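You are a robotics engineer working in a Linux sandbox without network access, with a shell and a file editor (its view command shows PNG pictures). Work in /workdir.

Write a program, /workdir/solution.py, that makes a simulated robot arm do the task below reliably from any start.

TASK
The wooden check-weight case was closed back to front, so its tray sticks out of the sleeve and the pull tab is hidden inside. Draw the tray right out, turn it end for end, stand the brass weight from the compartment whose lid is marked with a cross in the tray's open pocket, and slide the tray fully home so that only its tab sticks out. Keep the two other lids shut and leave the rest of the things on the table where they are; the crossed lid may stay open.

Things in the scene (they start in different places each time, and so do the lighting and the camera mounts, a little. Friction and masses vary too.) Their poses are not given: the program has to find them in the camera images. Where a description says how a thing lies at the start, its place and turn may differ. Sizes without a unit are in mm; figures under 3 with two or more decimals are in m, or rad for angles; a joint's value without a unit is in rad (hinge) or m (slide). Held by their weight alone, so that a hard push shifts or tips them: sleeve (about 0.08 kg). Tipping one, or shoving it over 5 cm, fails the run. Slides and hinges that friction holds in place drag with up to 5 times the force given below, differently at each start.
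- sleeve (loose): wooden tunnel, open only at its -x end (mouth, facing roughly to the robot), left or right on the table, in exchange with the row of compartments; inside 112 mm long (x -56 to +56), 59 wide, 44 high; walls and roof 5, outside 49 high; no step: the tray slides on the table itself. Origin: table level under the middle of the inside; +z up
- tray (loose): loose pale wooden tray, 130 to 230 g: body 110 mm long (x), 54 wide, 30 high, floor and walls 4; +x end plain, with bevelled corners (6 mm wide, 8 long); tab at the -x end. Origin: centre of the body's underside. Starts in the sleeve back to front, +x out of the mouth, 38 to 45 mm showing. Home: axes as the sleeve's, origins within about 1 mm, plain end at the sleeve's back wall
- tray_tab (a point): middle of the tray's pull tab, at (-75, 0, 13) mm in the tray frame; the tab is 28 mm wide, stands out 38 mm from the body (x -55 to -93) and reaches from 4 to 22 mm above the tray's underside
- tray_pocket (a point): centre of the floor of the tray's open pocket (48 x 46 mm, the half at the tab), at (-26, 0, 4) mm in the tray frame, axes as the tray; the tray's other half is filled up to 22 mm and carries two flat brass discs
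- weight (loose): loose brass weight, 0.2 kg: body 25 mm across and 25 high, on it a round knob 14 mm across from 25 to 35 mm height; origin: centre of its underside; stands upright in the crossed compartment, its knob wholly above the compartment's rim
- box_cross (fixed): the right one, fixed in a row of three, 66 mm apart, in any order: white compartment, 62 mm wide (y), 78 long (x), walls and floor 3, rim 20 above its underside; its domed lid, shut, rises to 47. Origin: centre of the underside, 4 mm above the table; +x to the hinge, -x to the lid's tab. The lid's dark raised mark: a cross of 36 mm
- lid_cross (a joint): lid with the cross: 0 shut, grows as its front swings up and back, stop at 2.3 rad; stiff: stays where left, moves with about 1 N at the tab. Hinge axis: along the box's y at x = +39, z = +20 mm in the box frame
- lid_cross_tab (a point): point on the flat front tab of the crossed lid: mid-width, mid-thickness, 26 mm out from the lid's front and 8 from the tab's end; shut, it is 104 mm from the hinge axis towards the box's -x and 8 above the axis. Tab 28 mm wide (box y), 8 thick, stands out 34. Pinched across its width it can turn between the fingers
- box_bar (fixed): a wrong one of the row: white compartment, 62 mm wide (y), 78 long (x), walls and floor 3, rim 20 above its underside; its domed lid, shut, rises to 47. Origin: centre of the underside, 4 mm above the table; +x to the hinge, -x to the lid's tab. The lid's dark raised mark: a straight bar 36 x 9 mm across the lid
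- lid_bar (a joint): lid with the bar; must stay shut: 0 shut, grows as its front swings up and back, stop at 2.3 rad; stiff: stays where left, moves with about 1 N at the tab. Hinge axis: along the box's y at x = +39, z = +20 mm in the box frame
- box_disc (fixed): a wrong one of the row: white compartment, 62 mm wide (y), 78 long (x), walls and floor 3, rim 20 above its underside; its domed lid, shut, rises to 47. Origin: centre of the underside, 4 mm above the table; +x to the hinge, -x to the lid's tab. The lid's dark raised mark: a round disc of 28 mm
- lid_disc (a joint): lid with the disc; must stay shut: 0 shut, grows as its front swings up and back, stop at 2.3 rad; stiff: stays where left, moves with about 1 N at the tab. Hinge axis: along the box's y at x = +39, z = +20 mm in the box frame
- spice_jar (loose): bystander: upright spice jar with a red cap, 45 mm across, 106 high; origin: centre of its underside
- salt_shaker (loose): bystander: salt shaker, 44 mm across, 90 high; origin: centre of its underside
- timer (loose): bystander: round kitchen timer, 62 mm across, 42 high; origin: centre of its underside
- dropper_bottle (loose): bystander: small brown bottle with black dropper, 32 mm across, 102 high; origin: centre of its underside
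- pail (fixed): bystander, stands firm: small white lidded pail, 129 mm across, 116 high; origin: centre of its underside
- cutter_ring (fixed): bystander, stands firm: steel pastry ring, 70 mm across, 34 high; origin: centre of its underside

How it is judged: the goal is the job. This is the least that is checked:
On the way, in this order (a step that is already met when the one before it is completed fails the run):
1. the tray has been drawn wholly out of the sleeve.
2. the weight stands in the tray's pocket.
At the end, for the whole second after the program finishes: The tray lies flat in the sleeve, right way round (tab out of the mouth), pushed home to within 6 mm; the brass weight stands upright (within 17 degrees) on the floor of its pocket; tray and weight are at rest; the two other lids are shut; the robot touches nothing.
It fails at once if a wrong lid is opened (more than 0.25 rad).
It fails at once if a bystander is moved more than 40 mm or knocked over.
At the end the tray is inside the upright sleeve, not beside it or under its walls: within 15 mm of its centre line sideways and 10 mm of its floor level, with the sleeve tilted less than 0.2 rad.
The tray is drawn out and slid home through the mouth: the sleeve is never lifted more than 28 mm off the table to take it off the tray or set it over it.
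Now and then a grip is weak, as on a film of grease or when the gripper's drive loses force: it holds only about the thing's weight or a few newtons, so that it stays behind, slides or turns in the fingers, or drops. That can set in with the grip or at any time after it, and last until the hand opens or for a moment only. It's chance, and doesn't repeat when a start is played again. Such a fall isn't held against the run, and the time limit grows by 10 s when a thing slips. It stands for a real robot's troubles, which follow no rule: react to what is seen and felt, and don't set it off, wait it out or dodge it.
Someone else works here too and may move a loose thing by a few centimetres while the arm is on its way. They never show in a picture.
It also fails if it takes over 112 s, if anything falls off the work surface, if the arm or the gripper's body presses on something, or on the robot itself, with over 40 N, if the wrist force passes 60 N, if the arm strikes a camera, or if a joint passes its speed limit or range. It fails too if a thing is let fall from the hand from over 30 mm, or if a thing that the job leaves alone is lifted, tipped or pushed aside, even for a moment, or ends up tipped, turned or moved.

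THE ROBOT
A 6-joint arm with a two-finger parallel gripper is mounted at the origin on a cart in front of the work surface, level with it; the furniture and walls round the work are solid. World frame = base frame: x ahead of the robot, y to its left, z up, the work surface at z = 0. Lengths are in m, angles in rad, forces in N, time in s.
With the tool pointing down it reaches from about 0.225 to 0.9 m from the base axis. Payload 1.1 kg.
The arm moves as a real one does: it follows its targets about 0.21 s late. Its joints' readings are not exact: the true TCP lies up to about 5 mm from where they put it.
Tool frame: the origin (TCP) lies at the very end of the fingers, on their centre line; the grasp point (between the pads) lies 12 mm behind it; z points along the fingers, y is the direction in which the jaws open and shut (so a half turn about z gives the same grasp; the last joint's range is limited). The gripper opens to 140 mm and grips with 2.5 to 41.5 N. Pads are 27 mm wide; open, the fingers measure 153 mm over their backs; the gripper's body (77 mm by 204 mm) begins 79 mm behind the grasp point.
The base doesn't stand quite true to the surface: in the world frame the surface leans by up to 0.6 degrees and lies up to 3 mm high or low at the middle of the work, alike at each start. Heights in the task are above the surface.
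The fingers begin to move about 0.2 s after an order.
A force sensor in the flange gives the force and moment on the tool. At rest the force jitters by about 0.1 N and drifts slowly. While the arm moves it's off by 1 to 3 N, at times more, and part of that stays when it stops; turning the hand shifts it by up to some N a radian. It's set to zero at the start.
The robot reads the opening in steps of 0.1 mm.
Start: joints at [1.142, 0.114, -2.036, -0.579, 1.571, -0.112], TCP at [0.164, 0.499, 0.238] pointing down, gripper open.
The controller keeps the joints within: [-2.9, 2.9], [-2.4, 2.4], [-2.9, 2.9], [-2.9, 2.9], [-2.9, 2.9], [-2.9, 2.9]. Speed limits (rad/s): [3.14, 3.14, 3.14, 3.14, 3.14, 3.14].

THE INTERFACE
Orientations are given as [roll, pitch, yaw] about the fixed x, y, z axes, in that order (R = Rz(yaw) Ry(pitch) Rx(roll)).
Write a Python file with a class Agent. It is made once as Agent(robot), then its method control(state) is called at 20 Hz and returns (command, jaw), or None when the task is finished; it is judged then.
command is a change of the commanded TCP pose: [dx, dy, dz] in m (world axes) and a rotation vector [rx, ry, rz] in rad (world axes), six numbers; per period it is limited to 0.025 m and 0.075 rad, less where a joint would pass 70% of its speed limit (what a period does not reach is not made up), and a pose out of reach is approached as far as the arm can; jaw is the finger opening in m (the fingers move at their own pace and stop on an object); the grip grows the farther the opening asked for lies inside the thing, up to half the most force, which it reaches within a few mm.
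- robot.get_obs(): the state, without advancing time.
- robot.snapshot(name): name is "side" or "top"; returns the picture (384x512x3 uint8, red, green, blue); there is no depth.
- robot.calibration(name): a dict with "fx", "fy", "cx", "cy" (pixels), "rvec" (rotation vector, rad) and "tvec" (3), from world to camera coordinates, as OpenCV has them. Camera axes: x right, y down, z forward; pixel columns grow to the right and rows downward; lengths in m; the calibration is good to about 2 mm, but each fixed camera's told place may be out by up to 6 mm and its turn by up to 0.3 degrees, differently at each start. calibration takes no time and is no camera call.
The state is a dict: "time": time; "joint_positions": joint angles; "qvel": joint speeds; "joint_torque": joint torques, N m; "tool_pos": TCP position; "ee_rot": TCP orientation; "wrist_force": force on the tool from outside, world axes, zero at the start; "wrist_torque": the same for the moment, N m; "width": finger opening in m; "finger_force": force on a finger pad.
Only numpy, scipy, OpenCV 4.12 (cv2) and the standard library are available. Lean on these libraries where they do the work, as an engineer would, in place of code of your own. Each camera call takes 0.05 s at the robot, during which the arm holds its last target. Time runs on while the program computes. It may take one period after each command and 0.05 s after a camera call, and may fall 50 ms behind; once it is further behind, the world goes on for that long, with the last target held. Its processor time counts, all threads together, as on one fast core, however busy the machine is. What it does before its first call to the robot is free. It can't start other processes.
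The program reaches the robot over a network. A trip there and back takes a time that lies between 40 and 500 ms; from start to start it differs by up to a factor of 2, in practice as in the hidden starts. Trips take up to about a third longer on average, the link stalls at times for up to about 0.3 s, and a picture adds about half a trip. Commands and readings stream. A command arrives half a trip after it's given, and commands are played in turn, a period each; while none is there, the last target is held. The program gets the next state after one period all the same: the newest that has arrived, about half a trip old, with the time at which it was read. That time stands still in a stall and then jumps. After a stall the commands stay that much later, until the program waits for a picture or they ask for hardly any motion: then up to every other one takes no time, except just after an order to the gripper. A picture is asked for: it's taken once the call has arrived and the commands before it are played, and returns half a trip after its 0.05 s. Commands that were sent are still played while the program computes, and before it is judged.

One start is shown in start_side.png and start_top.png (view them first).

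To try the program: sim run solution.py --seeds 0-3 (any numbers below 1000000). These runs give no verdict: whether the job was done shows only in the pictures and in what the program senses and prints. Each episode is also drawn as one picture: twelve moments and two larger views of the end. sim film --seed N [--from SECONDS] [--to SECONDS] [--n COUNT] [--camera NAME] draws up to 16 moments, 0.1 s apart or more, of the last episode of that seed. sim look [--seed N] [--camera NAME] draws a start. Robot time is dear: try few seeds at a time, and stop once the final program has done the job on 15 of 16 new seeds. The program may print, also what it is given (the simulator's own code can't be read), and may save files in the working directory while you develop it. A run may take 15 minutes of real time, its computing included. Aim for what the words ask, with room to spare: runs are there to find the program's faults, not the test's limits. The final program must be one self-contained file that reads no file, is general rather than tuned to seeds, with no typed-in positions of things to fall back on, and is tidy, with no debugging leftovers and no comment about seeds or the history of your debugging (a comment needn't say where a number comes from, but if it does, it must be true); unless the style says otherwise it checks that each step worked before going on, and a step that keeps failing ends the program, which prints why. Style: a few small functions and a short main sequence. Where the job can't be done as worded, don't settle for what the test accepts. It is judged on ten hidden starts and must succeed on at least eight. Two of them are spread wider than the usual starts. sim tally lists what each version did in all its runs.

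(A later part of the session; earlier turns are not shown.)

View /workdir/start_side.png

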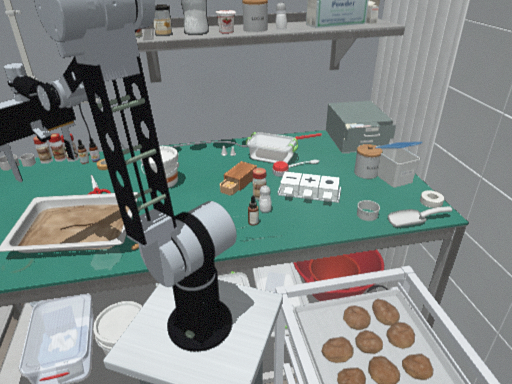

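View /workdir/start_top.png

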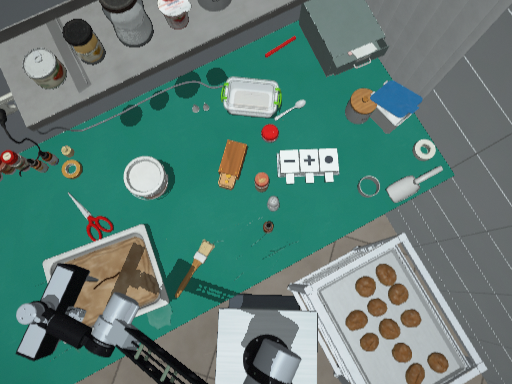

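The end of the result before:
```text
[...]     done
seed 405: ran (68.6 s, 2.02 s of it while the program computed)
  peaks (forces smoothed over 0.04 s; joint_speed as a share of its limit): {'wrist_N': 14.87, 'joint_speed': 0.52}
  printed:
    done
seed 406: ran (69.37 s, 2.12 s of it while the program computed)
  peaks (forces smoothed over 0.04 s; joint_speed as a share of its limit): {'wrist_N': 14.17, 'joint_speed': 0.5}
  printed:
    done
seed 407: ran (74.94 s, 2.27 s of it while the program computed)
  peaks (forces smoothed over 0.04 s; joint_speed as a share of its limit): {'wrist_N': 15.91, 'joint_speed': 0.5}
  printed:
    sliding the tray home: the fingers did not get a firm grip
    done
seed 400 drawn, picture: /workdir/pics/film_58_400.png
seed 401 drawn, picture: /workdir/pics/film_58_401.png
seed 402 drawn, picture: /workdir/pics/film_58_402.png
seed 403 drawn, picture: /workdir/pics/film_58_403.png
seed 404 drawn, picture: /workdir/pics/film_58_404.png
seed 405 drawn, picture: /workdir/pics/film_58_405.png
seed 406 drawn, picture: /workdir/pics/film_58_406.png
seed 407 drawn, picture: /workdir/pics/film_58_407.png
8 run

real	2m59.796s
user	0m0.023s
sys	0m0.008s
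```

```bash
cd /workdir && sim run solution.py --seeds 408-415
```

View /workdir/pics/film_58_403.png

```text
seed 408: ran (68.48 s, 2.11 s of it while the program computed)
  peaks (forces smoothed over 0.04 s; joint_speed as a share of its limit): {'wrist_N': 28.91, 'joint_speed': 0.45}
  printed:
    done
seed 409: ran (69.72 s, 2.09 s of it while the program computed)
  peaks (forces smoothed over 0.04 s; joint_speed as a share of its limit): {'wrist_N': 14.8, 'joint_speed': 0.49}
  printed:
    done
seed 410: ran (71.78 s, 2.13 s of it while the program computed)
  peaks (forces smoothed over 0.04 s; joint_speed as a share of its limit): {'wrist_N': 15.28, 'joint_speed': 0.46}
  printed:
    done
seed 411: ran (73.99 s, 2.03 s of it while the program computed)
  peaks (forces smoothed over 0.04 s; joint_speed as a share of its limit): {'wrist_N': 14.32, 'joint_speed': 0.47}
  printed:
    done
seed 412: ran (76.45 s, 2.32 s of it while the program computed)
  peaks (forces smoothed over 0.04 s; joint_speed as a share of its limit): {'wrist_N': 19.75, 'joint_speed': 0.52}
  printed:
    done
seed 413: ran (73.7 s, 2.04 s of it while the program computed)
  peaks (forces smoothed over 0.04 s; joint_speed as a share of its limit): {'wrist_N': 19.12, 'joint_speed': 0.49}
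  printed:
    done
seed 414: ran (79.3 s, 2.44 s of it while the program computed)
  peaks (forces smoothed over 0.04 s; joint_speed as a share of its limit): {'wrist_N': 13.9, 'joint_speed': 0.47}
  printed:
    loading the weight: the fingers did not get a firm grip
    done
seed 415: ran (68.83 s, 2.02 s of it while the program computed)
  peaks (forces smoothed over 0.04 s; joint_speed as a share of its limit): {'wrist_N': 12.75, 'joint_speed': 0.46}
  printed:
    done
seed 408 drawn, picture: /workdir/pics/film_66_408.png
seed 409 drawn, picture: /workdir/pics/film_66_409.png
seed 410 drawn, picture: /workdir/pics/film_66_410.png
seed 411 drawn, picture: /workdir/pics/film_66_411.png
seed 412 drawn, picture: /workdir/pics/film_66_412.png
seed 413 drawn, picture: /workdir/pics/film_66_413.png
seed 414 drawn, picture: /workdir/pics/film_66_414.png
seed 415 drawn, picture: /workdir/pics/film_66_415.png
8 run
```

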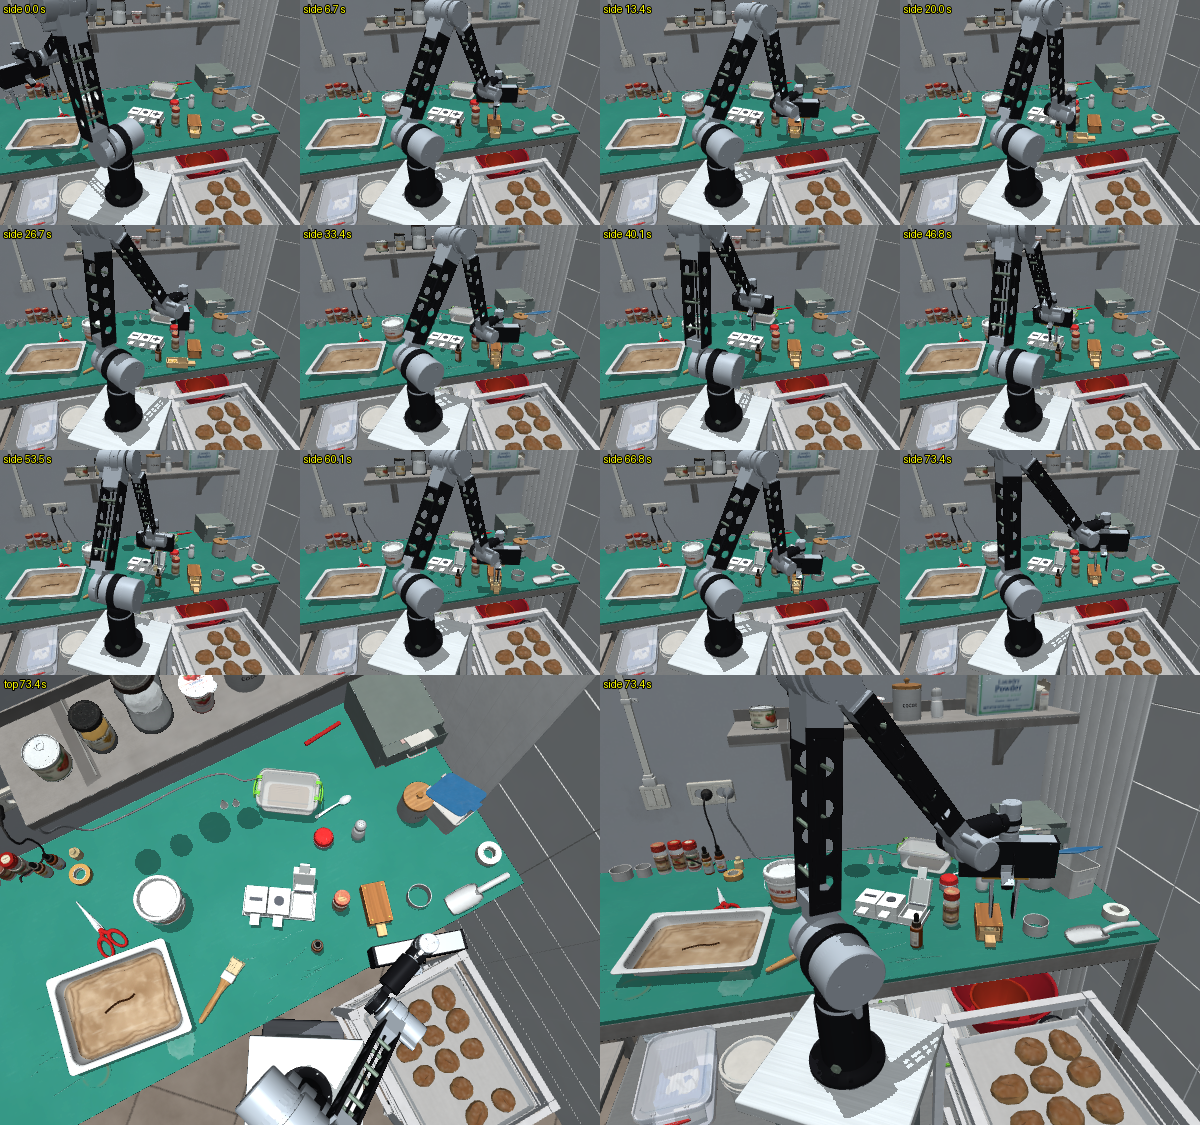

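```bash
cd /workdir && for s in $(seq 400 415); do sim look --seed $s --camera top; done 2>&1 | tail -20; sim tally | tail -30
```

```text
picture: /workdir/pics/look_125.png
picture: /workdir/pics/look_126.png
picture: /workdir/pics/look_127.png
picture: /workdir/pics/look_128.png
picture: /workdir/pics/look_129.png
picture: /workdir/pics/look_130.png
picture: /workdir/pics/look_131.png
picture: /workdir/pics/look_132.png
picture: /workdir/pics/look_133.png
picture: /workdir/pics/look_134.png
picture: /workdir/pics/look_135.png
picture: /workdir/pics/look_136.png
picture: /workdir/pics/look_137.png
picture: /workdir/pics/look_138.png
picture: /workdir/pics/look_139.png
picture: /workdir/pics/look_140.png
versions 1-2: 13 runs
version 3, ex1.py: 1 runs, on seeds 0; peak wrist force 49 N, highest fall 0 mm, largest shift of a thing to be left alone 0 mm
version 4, ex2.py: 1 runs, on seeds 0; peak wrist force 21 N, highest fall 0 mm, largest shift of a thing to be left alone 0 mm
version 5, dev.py: 1 runs, on seeds 3; peak wrist force 20 N, highest fall 0 mm, largest shift of a thing to be left alone 0 mm
version 6, dev.py: 4 runs, on seeds 1-4; peak wrist force 26 N, highest fall 2 mm, largest shift of a thing to be left alone 0 mm
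version 7, dev.py: 4 runs, on seeds 2,5,8,11; peak wrist force 28 N, highest fall 0 mm, largest shift of a thing to be left alone 0 mm
version 8, dev.py: 4 runs, on seeds 124,150,207,216; peak wrist force 23 N, highest fall 0 mm, largest shift of a thing to be left alone 0 mm
version 9, dev.py: 6 runs, on seeds 6-7,9-10,124,207; peak wrist force 24 N, highest fall 0 mm, largest shift of a thing to be left alone 0 mm
version 10, dev2.py: 2 runs, on seeds 6,12; peak wrist force 15 N, highest fall 0 mm, largest shift of a thing to be left alone 0 mm
version 11, dev2.py: 2 runs, on seeds 12-13; peak wrist force 24 N, highest fall 0 mm, largest shift of a thing to be left alone 0 mm
version 12, dev.py: 8 runs, on seeds 300-307; peak wrist force 23 N, highest fall 0 mm, largest shift of a thing to be left alone 0 mm
version 13, dev.py: 4 runs, on seeds 8,165,189,201; peak wrist force 19 N, highest fall 0 mm, largest shift of a thing to be left alone 0 mm
version 14, solution.py as it stands: 16 runs, on seeds 400-415; peak wrist force 29 N, highest fall 0 mm, largest shift of a thing to be left alone 0 mm
```

```bash
cd /workdir && python3 - <<'E'
import cv2,glob,numpy as np
T=[]
for k,s in enumerate(range(400,416)):
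    e=cv2.imread(glob.glob(f'pics/film_*_{s}.png')[0])[675:,:600]
    a=cv2.resize(cv2.imread(f'pics/look_{125+k}.png'),(600,450))
    c=lambda i:cv2.resize(i[130:320,170:460],None,fx=1.5,fy=1.5,interpolation=cv2.INTER_CUBIC)
    t=np.hstack([c(a),c(e)]);cv2.putText(t,str(s),(5,20),0,.7,(0,255,255),2);T.append(t)
for h in (0,1):
    U=T[8*h:8*h+8]
    cv2.imwrite(f'pics/fin{h}.png',np.vstack([np.hstack(U[i:i+2]) for i in range(0,8,2)]))
E
```

View /workdir/pics/fin0.png

View /workdir/pics/fin1.png

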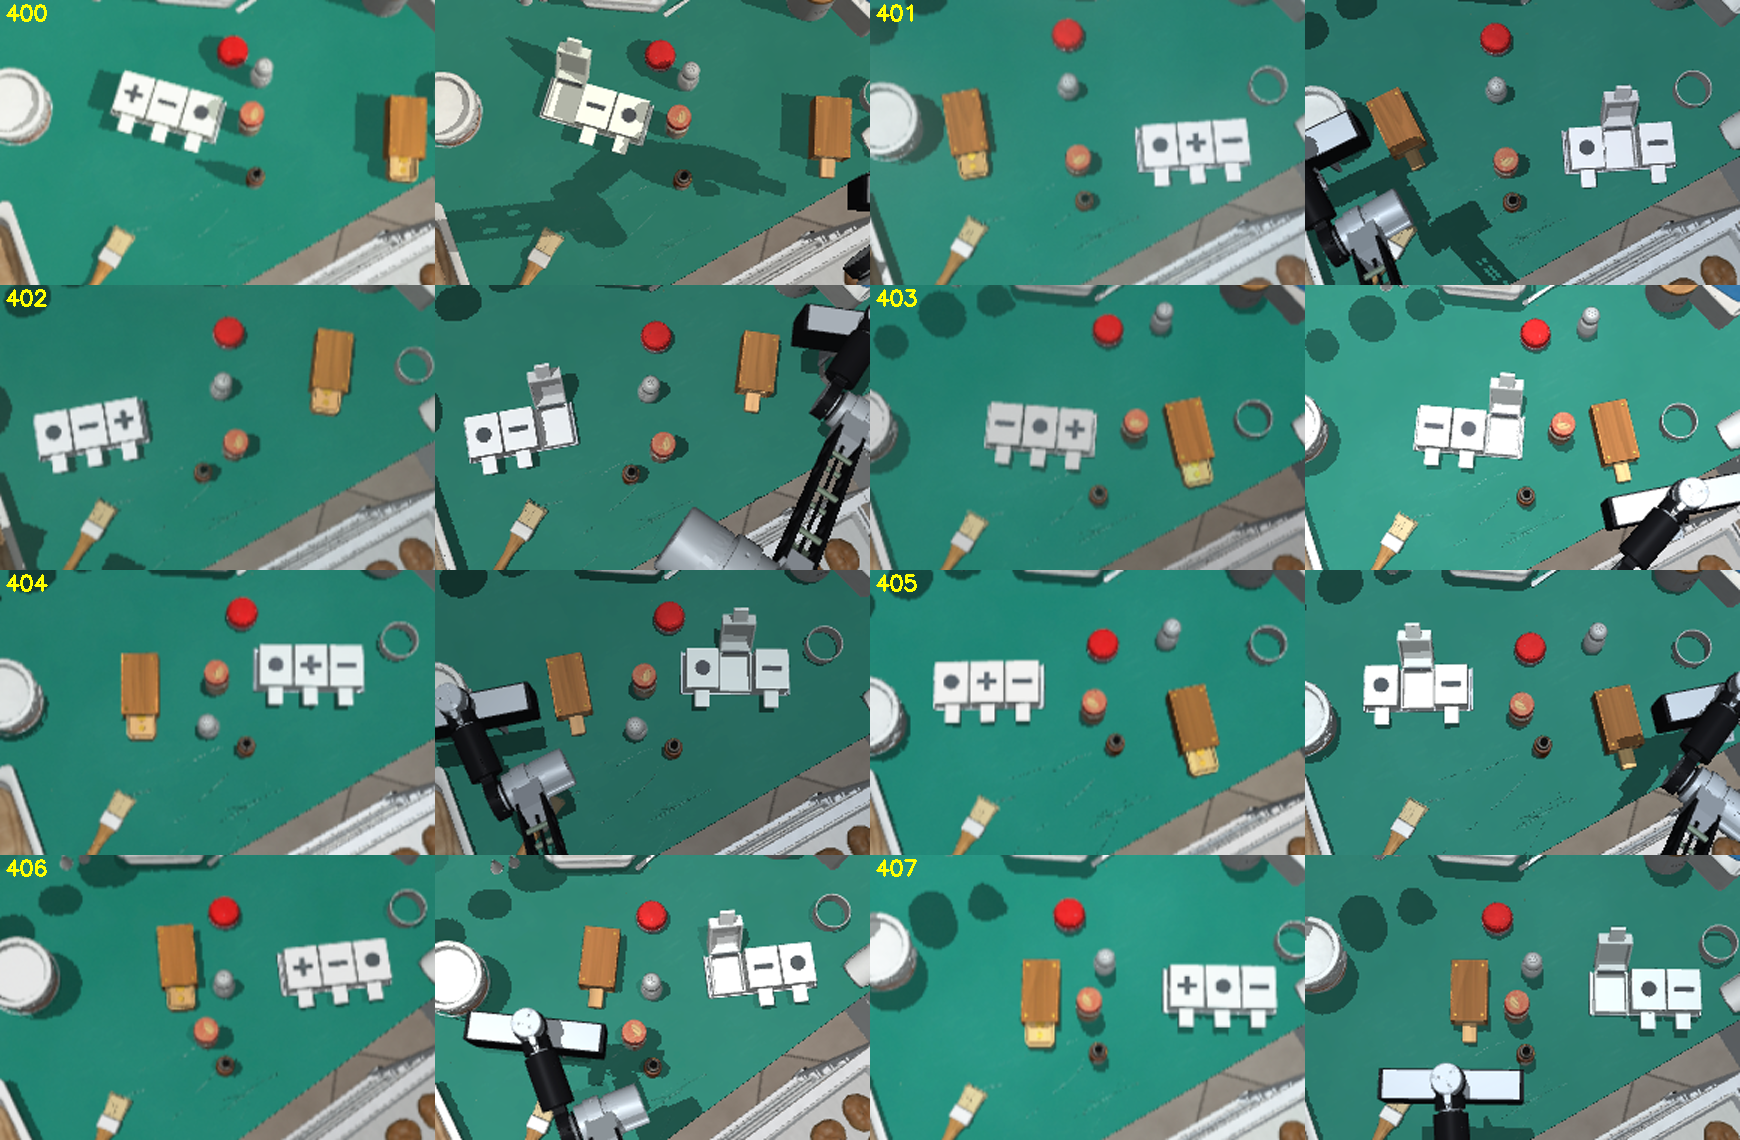

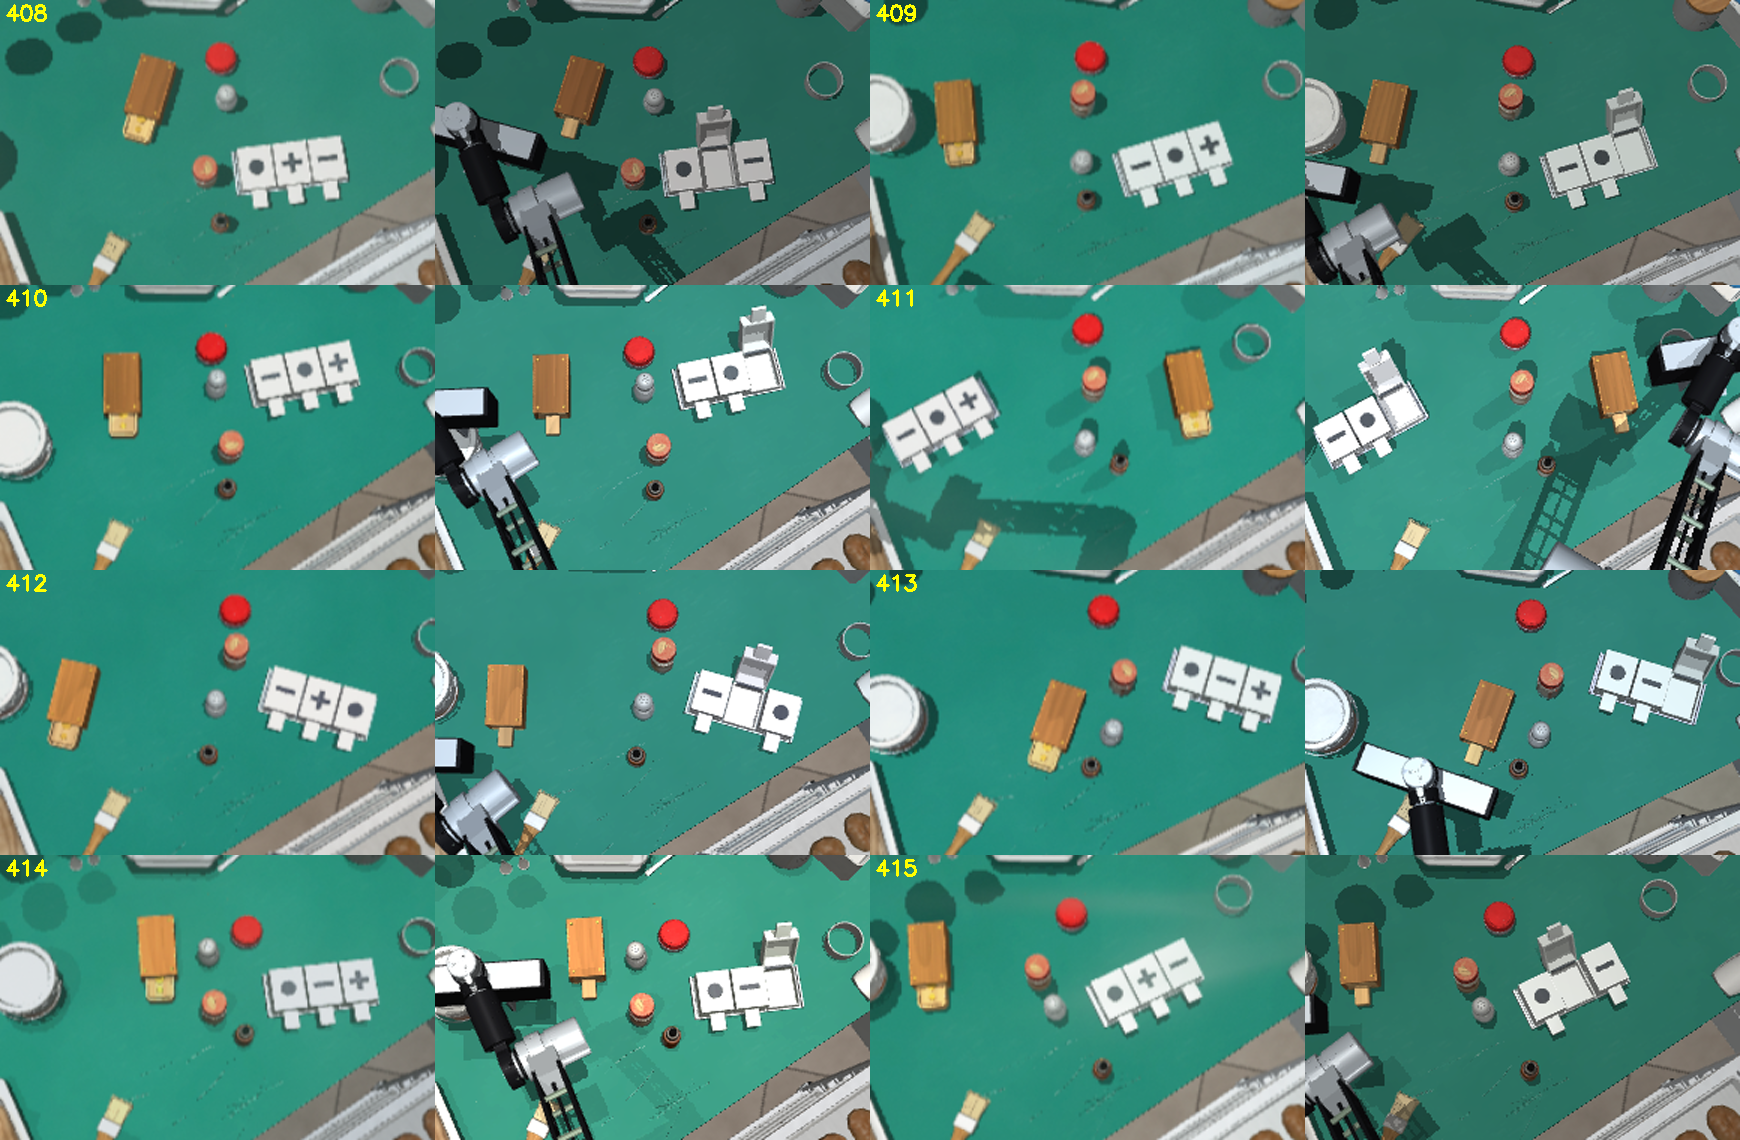

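```bash
cd /workdir && sim film --seed 414 --from 66 --to 73 --n 4 --camera top; sim film --seed 408 --from 57 --to 62 --n 4 --camera top
```

```text
picture: /workdir/pics/part_1_414.png
picture: /workdir/pics/part_2_408.png
```

View /workdir/pics/part_1_414.png

View /workdir/pics/part_2_408.png

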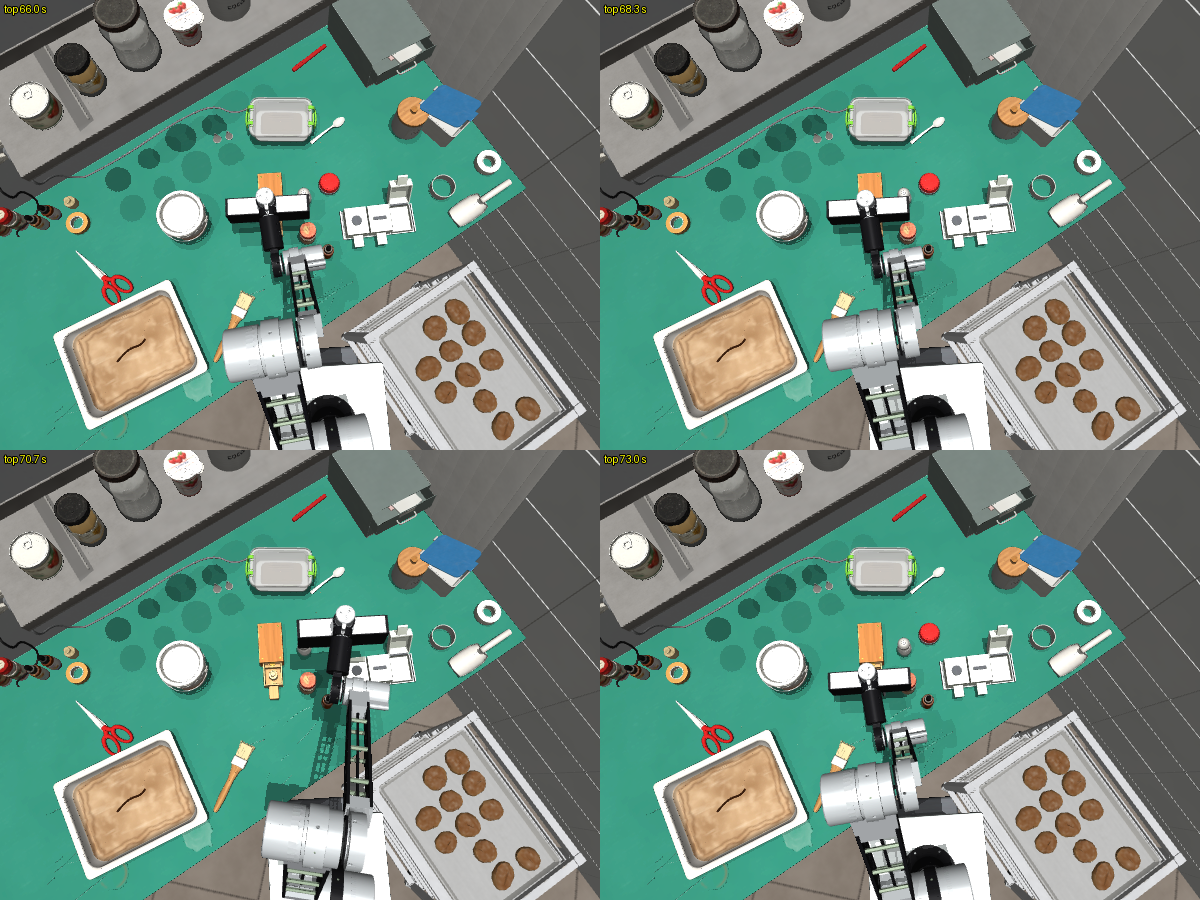

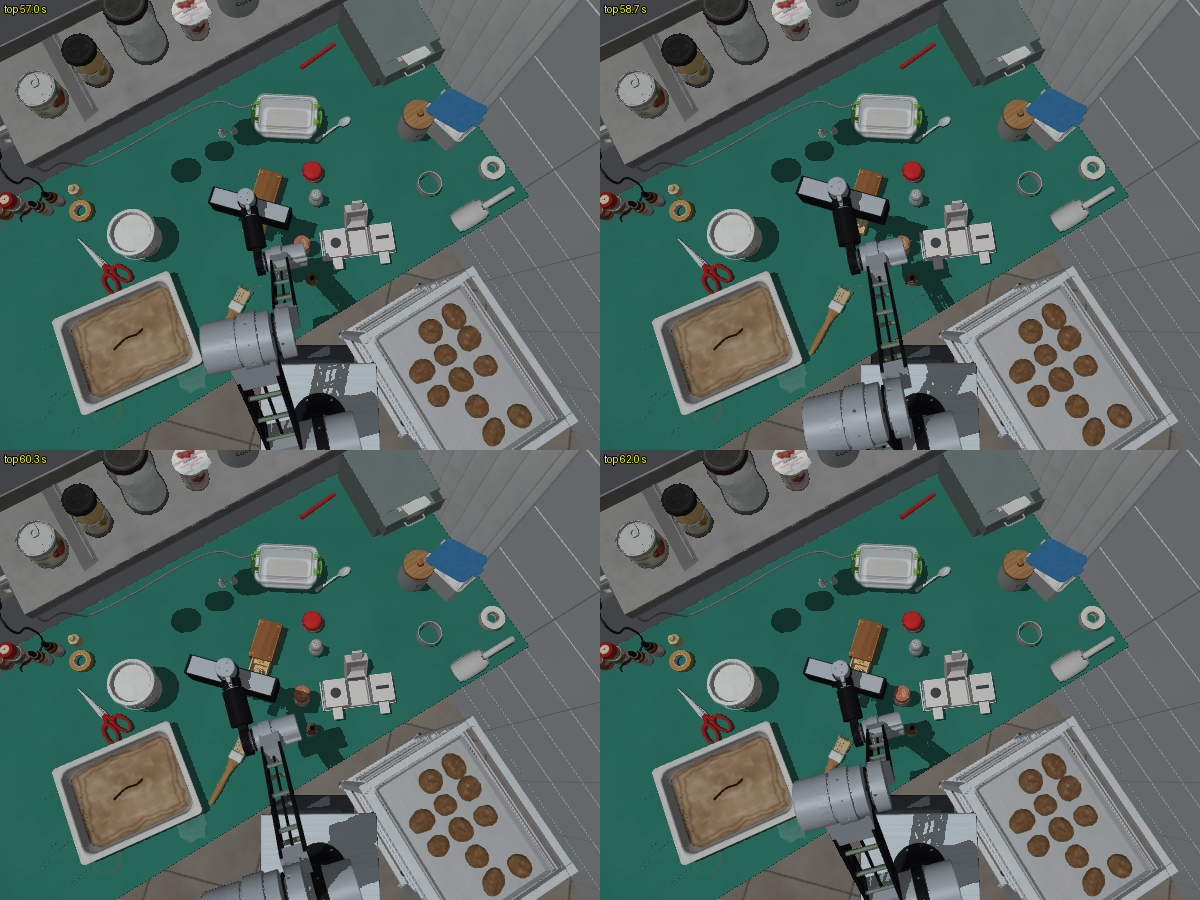

